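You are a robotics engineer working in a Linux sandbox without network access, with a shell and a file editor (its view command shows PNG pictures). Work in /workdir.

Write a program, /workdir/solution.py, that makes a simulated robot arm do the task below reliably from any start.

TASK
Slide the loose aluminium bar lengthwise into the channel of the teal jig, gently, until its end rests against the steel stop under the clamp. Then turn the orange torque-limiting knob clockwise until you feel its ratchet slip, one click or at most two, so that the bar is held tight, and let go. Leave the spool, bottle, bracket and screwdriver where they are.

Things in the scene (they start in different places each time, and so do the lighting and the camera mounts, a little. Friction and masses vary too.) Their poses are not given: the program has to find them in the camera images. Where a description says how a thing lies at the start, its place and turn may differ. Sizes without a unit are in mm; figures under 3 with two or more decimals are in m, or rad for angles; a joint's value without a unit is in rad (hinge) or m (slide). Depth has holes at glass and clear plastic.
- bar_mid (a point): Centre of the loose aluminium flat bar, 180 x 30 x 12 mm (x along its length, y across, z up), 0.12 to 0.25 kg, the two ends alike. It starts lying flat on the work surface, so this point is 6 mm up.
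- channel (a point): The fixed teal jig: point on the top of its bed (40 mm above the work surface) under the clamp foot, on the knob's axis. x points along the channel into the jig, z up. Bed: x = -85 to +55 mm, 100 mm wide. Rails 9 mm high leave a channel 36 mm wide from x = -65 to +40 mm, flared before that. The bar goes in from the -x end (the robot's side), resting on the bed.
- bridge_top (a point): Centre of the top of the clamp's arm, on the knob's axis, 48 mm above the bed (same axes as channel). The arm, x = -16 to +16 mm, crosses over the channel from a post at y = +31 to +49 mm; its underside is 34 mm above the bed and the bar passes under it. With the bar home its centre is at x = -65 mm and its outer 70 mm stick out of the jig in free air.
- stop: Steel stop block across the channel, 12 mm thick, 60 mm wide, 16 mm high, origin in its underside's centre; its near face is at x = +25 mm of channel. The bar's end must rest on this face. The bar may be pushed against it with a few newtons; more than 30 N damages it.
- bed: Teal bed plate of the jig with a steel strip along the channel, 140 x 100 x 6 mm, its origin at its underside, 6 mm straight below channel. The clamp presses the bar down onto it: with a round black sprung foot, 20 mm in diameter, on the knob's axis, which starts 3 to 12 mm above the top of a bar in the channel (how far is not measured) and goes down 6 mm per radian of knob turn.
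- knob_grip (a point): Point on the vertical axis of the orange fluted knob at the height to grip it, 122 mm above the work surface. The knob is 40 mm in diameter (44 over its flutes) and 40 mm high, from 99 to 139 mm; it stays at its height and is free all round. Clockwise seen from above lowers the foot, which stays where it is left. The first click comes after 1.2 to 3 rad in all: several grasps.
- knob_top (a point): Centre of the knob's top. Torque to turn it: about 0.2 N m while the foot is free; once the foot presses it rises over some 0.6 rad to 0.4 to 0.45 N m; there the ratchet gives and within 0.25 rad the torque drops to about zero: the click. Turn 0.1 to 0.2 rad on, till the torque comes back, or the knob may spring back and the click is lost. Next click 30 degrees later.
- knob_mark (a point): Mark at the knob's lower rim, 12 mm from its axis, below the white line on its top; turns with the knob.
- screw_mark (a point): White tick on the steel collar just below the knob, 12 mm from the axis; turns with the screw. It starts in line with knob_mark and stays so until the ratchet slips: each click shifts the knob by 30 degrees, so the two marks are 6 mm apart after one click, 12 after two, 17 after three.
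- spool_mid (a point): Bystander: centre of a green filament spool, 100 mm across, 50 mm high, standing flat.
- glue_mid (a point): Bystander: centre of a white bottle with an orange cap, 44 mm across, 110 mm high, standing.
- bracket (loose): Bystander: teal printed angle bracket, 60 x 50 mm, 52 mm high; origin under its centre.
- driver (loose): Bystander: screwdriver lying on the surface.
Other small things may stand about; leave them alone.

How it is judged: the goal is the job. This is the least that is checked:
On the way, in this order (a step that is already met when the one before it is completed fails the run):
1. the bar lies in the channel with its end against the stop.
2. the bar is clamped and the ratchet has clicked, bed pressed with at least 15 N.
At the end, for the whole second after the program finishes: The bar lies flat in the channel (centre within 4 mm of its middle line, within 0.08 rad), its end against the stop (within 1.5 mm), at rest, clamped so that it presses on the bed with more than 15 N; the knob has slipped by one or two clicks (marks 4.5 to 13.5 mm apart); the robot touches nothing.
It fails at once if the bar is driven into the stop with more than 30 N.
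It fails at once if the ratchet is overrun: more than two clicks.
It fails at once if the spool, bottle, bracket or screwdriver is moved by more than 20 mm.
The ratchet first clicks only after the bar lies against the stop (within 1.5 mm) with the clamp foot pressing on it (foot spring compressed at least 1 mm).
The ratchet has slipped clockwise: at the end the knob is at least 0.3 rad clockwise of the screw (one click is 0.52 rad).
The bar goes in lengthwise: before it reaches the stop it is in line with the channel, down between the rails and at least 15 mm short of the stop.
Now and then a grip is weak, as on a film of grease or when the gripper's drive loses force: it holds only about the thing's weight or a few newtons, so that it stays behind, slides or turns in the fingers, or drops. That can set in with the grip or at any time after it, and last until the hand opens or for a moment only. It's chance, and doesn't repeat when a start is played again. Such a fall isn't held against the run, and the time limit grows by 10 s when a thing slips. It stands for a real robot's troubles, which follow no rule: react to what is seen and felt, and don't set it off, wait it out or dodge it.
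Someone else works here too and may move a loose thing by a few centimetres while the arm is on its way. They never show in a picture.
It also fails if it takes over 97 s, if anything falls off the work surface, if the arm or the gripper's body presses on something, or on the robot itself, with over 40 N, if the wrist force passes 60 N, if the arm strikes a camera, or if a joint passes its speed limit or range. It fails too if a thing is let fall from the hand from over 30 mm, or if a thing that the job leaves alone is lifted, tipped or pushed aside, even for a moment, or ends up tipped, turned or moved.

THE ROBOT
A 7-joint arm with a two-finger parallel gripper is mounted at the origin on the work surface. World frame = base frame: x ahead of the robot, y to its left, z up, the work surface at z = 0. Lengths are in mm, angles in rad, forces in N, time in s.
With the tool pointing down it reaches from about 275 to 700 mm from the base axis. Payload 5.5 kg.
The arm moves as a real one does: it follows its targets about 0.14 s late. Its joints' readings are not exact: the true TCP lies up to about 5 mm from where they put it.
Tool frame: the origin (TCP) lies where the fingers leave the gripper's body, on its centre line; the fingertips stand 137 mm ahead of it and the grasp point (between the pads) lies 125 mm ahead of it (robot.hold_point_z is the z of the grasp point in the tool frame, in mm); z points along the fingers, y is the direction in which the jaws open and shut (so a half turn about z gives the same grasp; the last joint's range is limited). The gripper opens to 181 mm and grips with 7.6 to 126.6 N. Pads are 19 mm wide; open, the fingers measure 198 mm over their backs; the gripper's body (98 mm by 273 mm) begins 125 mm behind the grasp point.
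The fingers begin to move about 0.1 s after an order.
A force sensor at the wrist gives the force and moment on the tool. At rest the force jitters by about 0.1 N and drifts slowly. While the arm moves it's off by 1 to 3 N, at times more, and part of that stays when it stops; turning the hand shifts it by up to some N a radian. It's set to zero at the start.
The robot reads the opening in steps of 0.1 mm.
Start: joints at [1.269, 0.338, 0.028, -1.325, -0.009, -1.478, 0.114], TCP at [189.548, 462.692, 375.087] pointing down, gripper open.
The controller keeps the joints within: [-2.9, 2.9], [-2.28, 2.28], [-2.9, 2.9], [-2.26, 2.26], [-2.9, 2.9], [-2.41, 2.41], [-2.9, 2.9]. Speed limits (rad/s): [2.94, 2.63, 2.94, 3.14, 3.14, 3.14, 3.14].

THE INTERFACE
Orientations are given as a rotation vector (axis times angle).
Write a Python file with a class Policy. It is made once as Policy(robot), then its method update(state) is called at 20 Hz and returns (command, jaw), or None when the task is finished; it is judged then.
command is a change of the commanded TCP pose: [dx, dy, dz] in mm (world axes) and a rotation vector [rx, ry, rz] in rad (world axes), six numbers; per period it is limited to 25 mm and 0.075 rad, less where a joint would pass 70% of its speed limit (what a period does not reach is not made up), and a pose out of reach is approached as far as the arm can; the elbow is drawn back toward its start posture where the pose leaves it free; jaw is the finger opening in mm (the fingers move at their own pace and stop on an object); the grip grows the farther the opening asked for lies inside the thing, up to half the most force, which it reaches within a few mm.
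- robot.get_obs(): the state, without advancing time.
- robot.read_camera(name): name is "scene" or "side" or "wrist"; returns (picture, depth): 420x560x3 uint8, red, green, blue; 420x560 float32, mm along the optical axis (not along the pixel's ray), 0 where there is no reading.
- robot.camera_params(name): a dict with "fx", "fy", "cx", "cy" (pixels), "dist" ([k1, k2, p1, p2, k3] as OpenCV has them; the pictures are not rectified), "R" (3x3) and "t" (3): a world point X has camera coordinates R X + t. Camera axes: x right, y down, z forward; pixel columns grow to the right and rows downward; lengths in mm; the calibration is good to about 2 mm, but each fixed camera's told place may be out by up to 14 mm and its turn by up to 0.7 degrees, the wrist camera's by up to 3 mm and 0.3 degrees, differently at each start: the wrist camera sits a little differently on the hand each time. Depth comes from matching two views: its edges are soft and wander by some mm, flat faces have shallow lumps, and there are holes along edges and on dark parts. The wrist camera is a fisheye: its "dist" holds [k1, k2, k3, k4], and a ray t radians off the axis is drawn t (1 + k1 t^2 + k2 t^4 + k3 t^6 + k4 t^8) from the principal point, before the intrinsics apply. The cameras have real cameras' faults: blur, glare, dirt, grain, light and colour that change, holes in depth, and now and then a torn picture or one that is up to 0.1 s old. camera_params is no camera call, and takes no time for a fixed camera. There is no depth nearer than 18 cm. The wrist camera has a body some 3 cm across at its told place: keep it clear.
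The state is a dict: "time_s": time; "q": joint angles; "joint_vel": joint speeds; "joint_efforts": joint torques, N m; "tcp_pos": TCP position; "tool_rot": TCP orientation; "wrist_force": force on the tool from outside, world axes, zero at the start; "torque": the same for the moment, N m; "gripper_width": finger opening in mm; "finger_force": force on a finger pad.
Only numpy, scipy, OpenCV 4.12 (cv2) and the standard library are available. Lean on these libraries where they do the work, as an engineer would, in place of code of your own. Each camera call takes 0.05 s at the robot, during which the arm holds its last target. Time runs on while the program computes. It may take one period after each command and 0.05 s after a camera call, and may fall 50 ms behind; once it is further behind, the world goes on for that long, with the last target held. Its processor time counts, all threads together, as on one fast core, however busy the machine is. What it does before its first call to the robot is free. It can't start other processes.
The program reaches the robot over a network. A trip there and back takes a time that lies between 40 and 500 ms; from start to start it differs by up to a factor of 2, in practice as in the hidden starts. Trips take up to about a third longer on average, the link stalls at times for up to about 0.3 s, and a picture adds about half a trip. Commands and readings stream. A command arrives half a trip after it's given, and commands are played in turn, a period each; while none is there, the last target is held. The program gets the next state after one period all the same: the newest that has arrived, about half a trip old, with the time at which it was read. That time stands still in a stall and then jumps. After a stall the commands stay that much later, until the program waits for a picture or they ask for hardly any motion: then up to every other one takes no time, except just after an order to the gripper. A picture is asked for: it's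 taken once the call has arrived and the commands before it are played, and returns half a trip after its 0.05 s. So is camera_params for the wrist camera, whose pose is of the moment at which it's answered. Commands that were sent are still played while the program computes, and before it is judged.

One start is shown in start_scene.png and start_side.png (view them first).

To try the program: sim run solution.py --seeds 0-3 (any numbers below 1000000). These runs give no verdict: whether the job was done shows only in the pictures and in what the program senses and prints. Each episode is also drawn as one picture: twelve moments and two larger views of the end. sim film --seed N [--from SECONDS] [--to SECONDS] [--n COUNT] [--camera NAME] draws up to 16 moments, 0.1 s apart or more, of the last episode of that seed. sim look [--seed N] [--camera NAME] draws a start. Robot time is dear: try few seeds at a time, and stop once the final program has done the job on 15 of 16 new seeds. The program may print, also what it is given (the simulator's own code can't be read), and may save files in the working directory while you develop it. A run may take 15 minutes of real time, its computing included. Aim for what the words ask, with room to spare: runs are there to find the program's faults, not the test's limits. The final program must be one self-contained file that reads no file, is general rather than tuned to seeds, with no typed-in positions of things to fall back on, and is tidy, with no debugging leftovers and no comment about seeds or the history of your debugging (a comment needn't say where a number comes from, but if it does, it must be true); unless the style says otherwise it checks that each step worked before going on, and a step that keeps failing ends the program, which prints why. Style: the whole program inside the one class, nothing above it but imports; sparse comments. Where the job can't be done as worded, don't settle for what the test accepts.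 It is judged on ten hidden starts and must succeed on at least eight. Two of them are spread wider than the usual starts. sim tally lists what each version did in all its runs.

```bash
cd /workdir; ls -la; sim --help; nproc; python3 -c "import numpy, scipy, cv2; print(numpy.__version__, scipy.__version__)"; python3 -c "import matplotlib"
```

View /workdir/start_scene.png

View /workdir/start_side.png

```text
total 488
drwxr-xr-x  3 agent agent   4096 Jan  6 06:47 .
drwxr-xr-x 23 root  root    4096 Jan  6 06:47 ..
drwxr-xr-x  2 agent agent   4096 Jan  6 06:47 pics
-rw-r--r--  1 agent agent 236590 Jan  1  1970 start_scene.png
-rw-r--r--  1 agent agent 248097 Jan  1  1970 start_side.png
usage: sim [-h] {run,look,film,tally} ...

positional arguments:
  {run,look,film,tally}

options:
  -h, --help            show this help message and exit
4
2.3.5 1.16.1
Traceback (most recent call last):
  File "<string>", line 1, in <module>
    import matplotlib
ModuleNotFoundError: No module named 'matplotlib'
```

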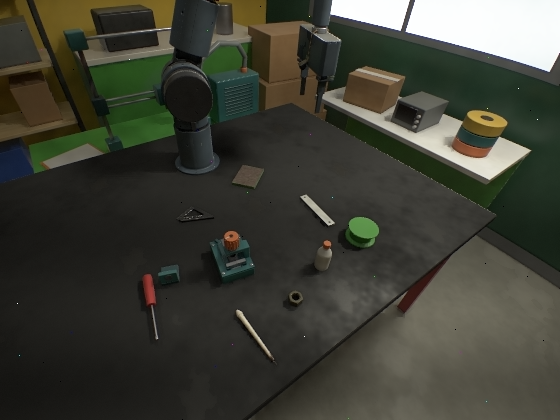

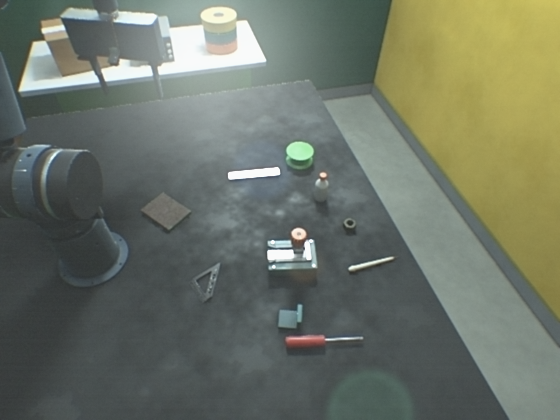

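```bash
cd /workdir; for c in run look film tally; do sim $c --help; done; ls pics; for s in 1 2 3 4 5 6; do sim look --seed $s; done; sim look --seed 0 --camera wrist; ls pics
```

```text
usage: sim run [-h] [--seeds SEEDS] [--film] program

positional arguments:
  program

options:
  -h, --help     show this help message and exit
  --seeds SEEDS
  --film
usage: sim look [-h] [--seed SEED] [--camera CAMERA]

options:
  -h, --help       show this help message and exit
  --seed SEED
  --camera CAMERA
usage: sim film [-h] [--seed SEED] [--from START] [--to STOP] [--n N]
                [--camera CAMERA]

options:
  -h, --help       show this help message and exit
  --seed SEED
  --from START
  --to STOP
  --n N
  --camera CAMERA
usage: sim tally [-h] [program]

positional arguments:
  program

options:
  -h, --help  show this help message and exit
picture: /workdir/pics/look_1.png
picture: /workdir/pics/look_2.png
picture: /workdir/pics/look_3.png
picture: /workdir/pics/look_4.png
picture: /workdir/pics/look_5.png
picture: /workdir/pics/look_6.png
picture: /workdir/pics/look_7.png
look_1.png
look_2.png
look_3.png
look_4.png
look_5.png
look_6.png
look_7.png
```

```bash
cd /workdir; python3 -c "
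import cv2,numpy as np
I=[cv2.imread(f'pics/look_{i}.png') for i in range(1,8)]
print([i.shape for i in I])
cv2.imwrite('m.png',np.vstack([np.hstack(I[0:2]),np.hstack(I[2:4]),np.hstack(I[4:6])]))
"
```

View /workdir/m.png

View /workdir/pics/look_7.png

```text
[(420, 560, 3), (420, 560, 3), (420, 560, 3), (420, 560, 3), (420, 560, 3), (420, 560, 3), (420, 560, 3)]
```

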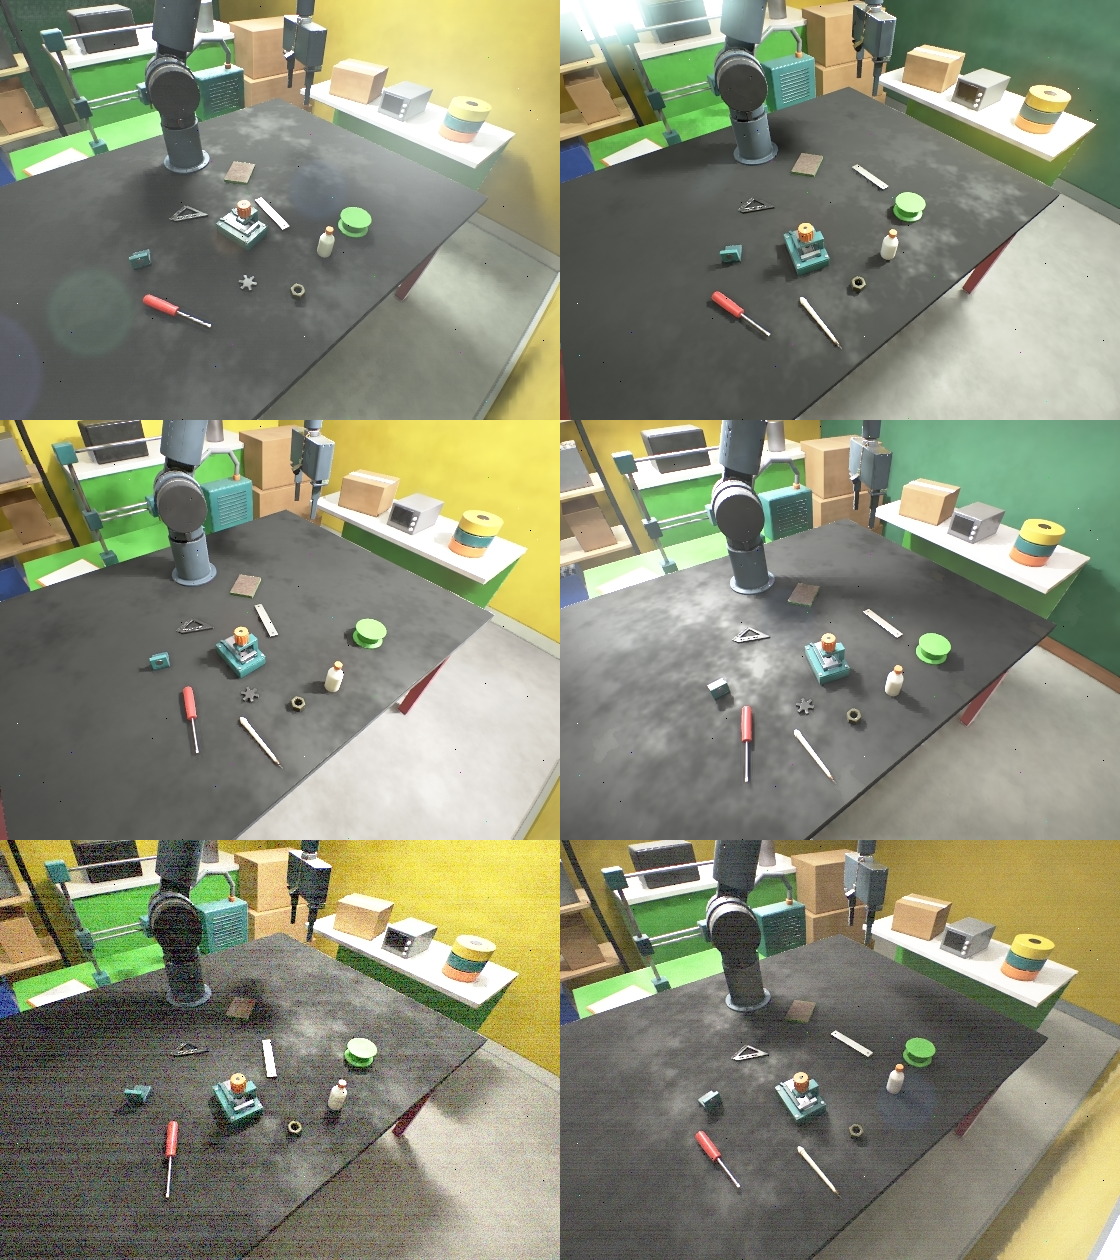

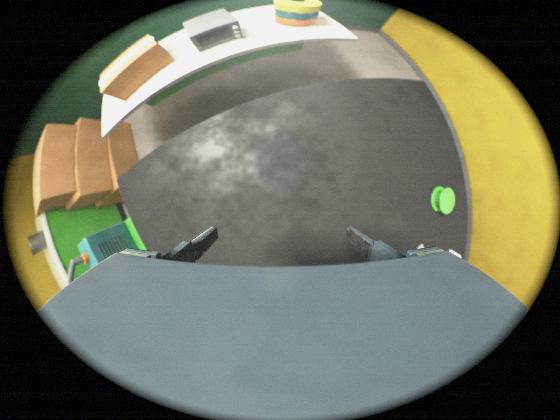

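```bash
cd /workdir; mkdir -p data; cat > probe0.py <<'E'
import numpy as np, pickle
class Policy:
    def __init__(s, robot):
        s.r=robot; s.n=0
    def update(s, st):
        np.set_printoptions(precision=4,suppress=True)
        print(st, s.r.hold_point_z, dir(s.r))
        D={'st':st}
        for c in ('scene','side','wrist'):
            p=s.r.camera_params(c); print(c,p, -np.array(p['R']).T@np.array(p['t']))
            D[c]=(s.r.read_camera(c),p)
            print(s.r.get_obs()['time_s'])
        pickle.dump(D,open('data/p0.pkl','wb'))
        return None
E
sim run probe0.py --seeds 0; ls data
```

```text
seed 0: ran (2.06 s)
  peaks (forces smoothed over 0.04 s; joint_speed as a share of its limit): {'wrist_N': 0.04, 'joint_speed': 0.0}
  printed:
    {'time_s': 0.0, 'q': array([ 1.2688,  0.3387,  0.0281, -1.3255, -0.0092, -1.4785,  0.1141]), 'joint_vel': array([-0.0009, -0.0004, -0.0009, -0.0002,  0.0004,  0.0019,  0.0001]), 'joint_efforts': array([ -0.0072, -55.5477,  -3.3444,  34.5859,  -2.3673,   0.0115,
             0.004 ]), 'tcp_pos': array([189.4396, 462.5628, 374.6492]), 'tool_rot': array([ 2.6083,  1.7502, -0.0014]), 'wrist_force': array([0., 0., 0.]), 'torque': array([-0.0015, -0.001 , -0.0023]), 'finger_force': 0.0, 'gripper_width': 180.804} 125.1 ['PlanningError', '__class__', '__delattr__', '__dict__', '__dir__', '__doc__', '__eq__', '__format__', '__ge__', '__getattribute__', '__getstate__', '__gt__', '__hash__', '__init__', '__init_subclass__', '__le__', '__lt__', '__module__', '__ne__', '__new__', '__reduce__', '__reduce_ex__', '__repr__', '__setattr__', '__sizeof__', '__str__', '__subclasshook__', '__weakref__', 'camera_params', 'get_obs', 'hold_point_z', 'read_camera']
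    scene {'fx': 284.3925, 'fy': 282.8, 'cx': 259.99625, 'cy': 215.275, 'dist': array([ 0.021, -0.033,  0.   ,  0.   ,  0.   ]), 'R': array([[ 0.5978,  0.8016,  0.0046],
           [ 0.5791, -0.4279, -0.694 ],
           [-0.5543,  0.4175, -0.72  ]]), 't': array([-305.139 , -262.1404, 1290.1026])} [1049.3348 -406.2414  748.3692]
    0.15
    side {'fx': 384.58, 'fy': 384.58, 'cx': 279.5, 'cy': 209.5, 'dist': array([-0.05,  0.06,  0.  ,  0.  ,  0.  ]), 'R': array([[ 0.9665, -0.2566, -0.0013],
           [-0.1929, -0.7231, -0.6633],
           [ 0.1693,  0.6413, -0.7484]]), 't': array([-559.3351,  143.3676, 1153.0333])} [ 373.0835 -779.3338  957.2583]
    0.375
    wrist {'fx': 189.95666666666668, 'fy': 169.06166666666667, 'cx': 279.37166666666667, 'cy': 215.15833333333333, 'dist': array([-0.0148, -0.0311,  0.0097, -0.001 ]), 'R': array([[ 0.9252, -0.3794, -0.0002],
           [-0.3694, -0.9009,  0.228 ],
           [-0.0867, -0.2109, -0.9737]]), 't': array([  3.5329, 456.032 , 602.5335])} [217.421  539.2207 482.6939]
    0.7
1 run
p0.pkl
```

```bash
cd /workdir; cat > v0.py <<'E'
import pickle,cv2,numpy as np
D=pickle.load(open('data/p0.pkl','rb'))
def rays(p,fish):
    u,v=np.meshgrid(np.arange(560.),np.arange(420.))
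    K=np.array([[p['fx'],0,p['cx']],[0,p['fy'],p['cy']],[0,0,1]])
    uv=np.stack([u,v],-1).reshape(-1,1,2)
    xy=(cv2.fisheye.undistortPoints if fish else cv2.undistortPoints)(uv,K,np.array(p['dist'])).reshape(420,560,2)
    return np.dstack([xy,np.ones((420,560))])
rows=[]
for c in ('scene','side','wrist'):
    (im,d),p=D[c]
    X=(rays(p,c=='wrist')*d[...,None]-p['t'])@p['R']
    z=cv2.applyColorMap(np.clip((X[...,2]+20)*4,0,255).astype(np.uint8),cv2.COLORMAP_TURBO); z[d==0]=0
    rows.append(np.hstack([im[...,::-1],z]))
cv2.imwrite('m.png',np.vstack(rows))
E
python3 v0.py
```

View /workdir/m.png

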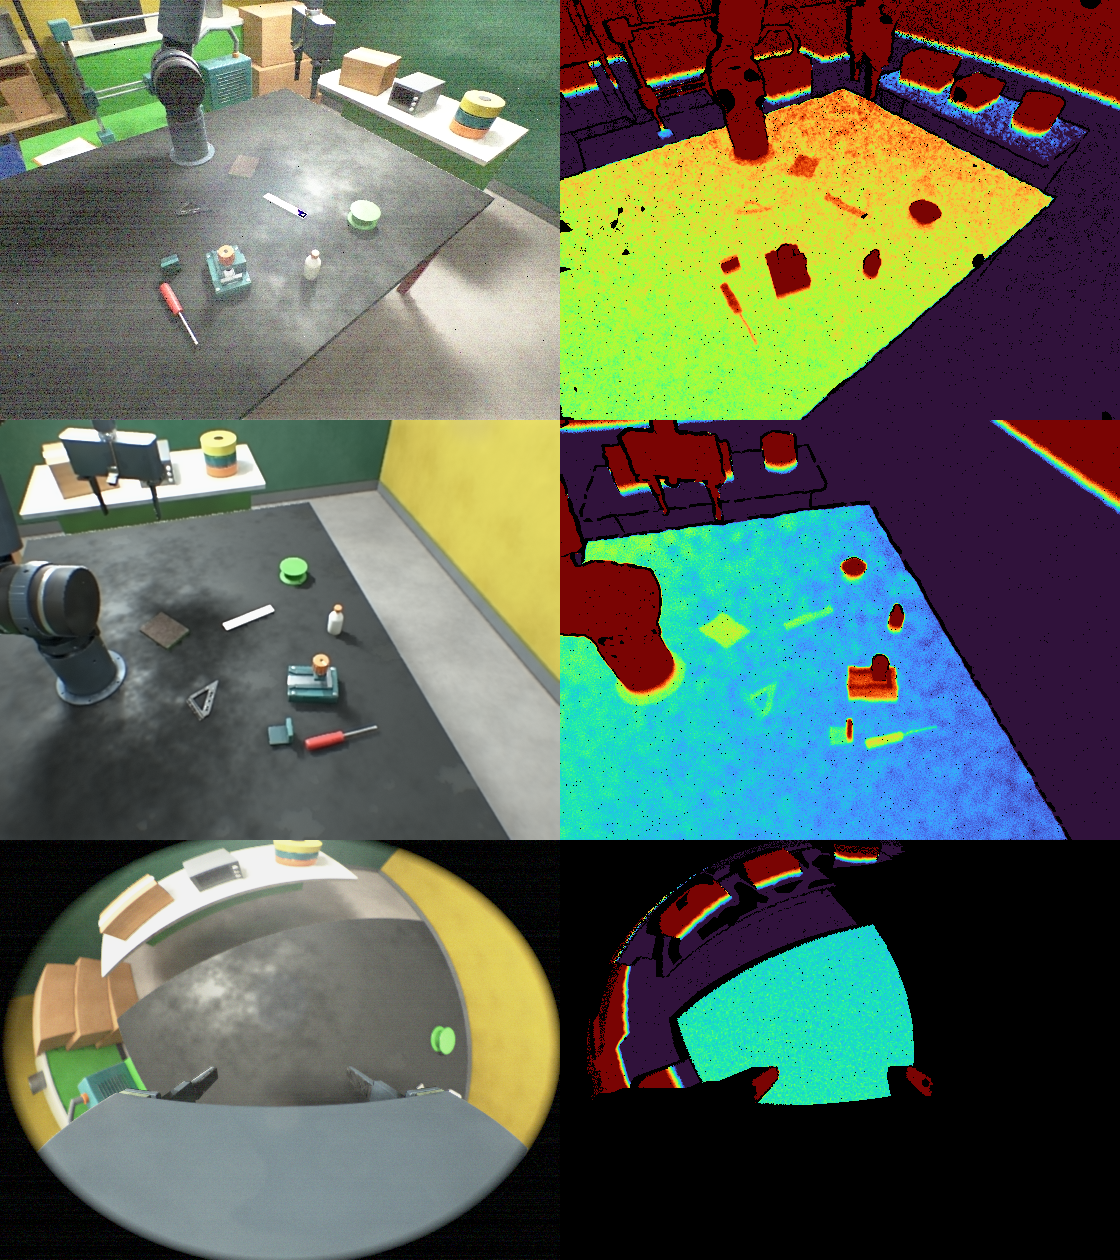

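```bash
cd /workdir; cat > lib.py <<'E'
import pickle,cv2,numpy as np
from scipy.spatial.transform import Rotation as Rot
np.set_printoptions(precision=3,suppress=True,linewidth=200)
def Kof(p): return np.array([[p['fx'],0,p['cx']],[0,p['fy'],p['cy']],[0,0,1]])
def rays(p):
    u,v=np.meshgrid(np.arange(560.),np.arange(420.))
    uv=np.stack([u,v],-1).reshape(-1,1,2)
    xy=(cv2.fisheye.undistortPoints if len(p['dist'])==4 else cv2.undistortPoints)(uv,Kof(p),np.array(p['dist'])).reshape(420,560,2)
    return np.dstack([xy,np.ones((420,560))])
def cloud(d,p): return (rays(p)*d[...,None]-p['t'])@p['R']
def proj(X,p):
    c=(X.reshape(-1,3)@p['R'].T+p['t']).reshape(-1,1,3)
    f=cv2.fisheye.projectPoints if len(p['dist'])==4 else cv2.projectPoints
    return f(c,np.zeros(3),np.zeros(3),Kof(p),np.array(p['dist']))[0].reshape(X.shape[:-1]+(2,))
def ortho(im,p,c,z,half,res):
    g=np.arange(-half,half,res); x,y=np.meshgrid(c[0]-g,c[1]-g,indexing='ij')
    uv=proj(np.dstack([x,y,x*0+z]),p).astype(np.float32)
    return cv2.remap(im,uv,None,cv2.INTER_CUBIC)
def hcol(z,lo,hi):
    return cv2.applyColorMap(np.clip((z-lo)*255/(hi-lo),0,255).astype(np.uint8),cv2.COLORMAP_TURBO)
E
python3 - <<'E'
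import sys; sys.path.insert(0,'/workdir')
from lib import *
D=pickle.load(open('/workdir/data/p0.pkl','rb'))
for c,pts in (('scene',[(227,250),(265,197),(304,214)]),('side',[(321,240),(226,206),(271,190),(290,262),(337,264)])):
    (im,d),p=D[c]; X=cloud(d,p)
    for u,v in pts: print(c,X[v,u])
(im,d),p=D['wrist']; st=D['st']; R=Rot.from_rotvec(st['tool_rot']).as_matrix()
print(R.T@(-p['R'].T@p['t']-st['tcp_pos']), p['R']@R)
E
```

```text
scene [ 640.607 -204.987  152.4  ]
scene [430.271  82.969  29.312]
scene [1049.335 -406.241  748.369]
side [ 639.971 -204.732  129.624]
side [419.756  96.196   6.815]
side [582.604 129.078   7.618]
side [ 558.546 -192.801   38.286]
side [ 697.489 -213.309    3.622]
[  81.434   -3.168 -108.127] [[-0.     1.     0.   ]
 [-0.974 -0.    -0.227]
 [-0.227 -0.     0.974]]
```

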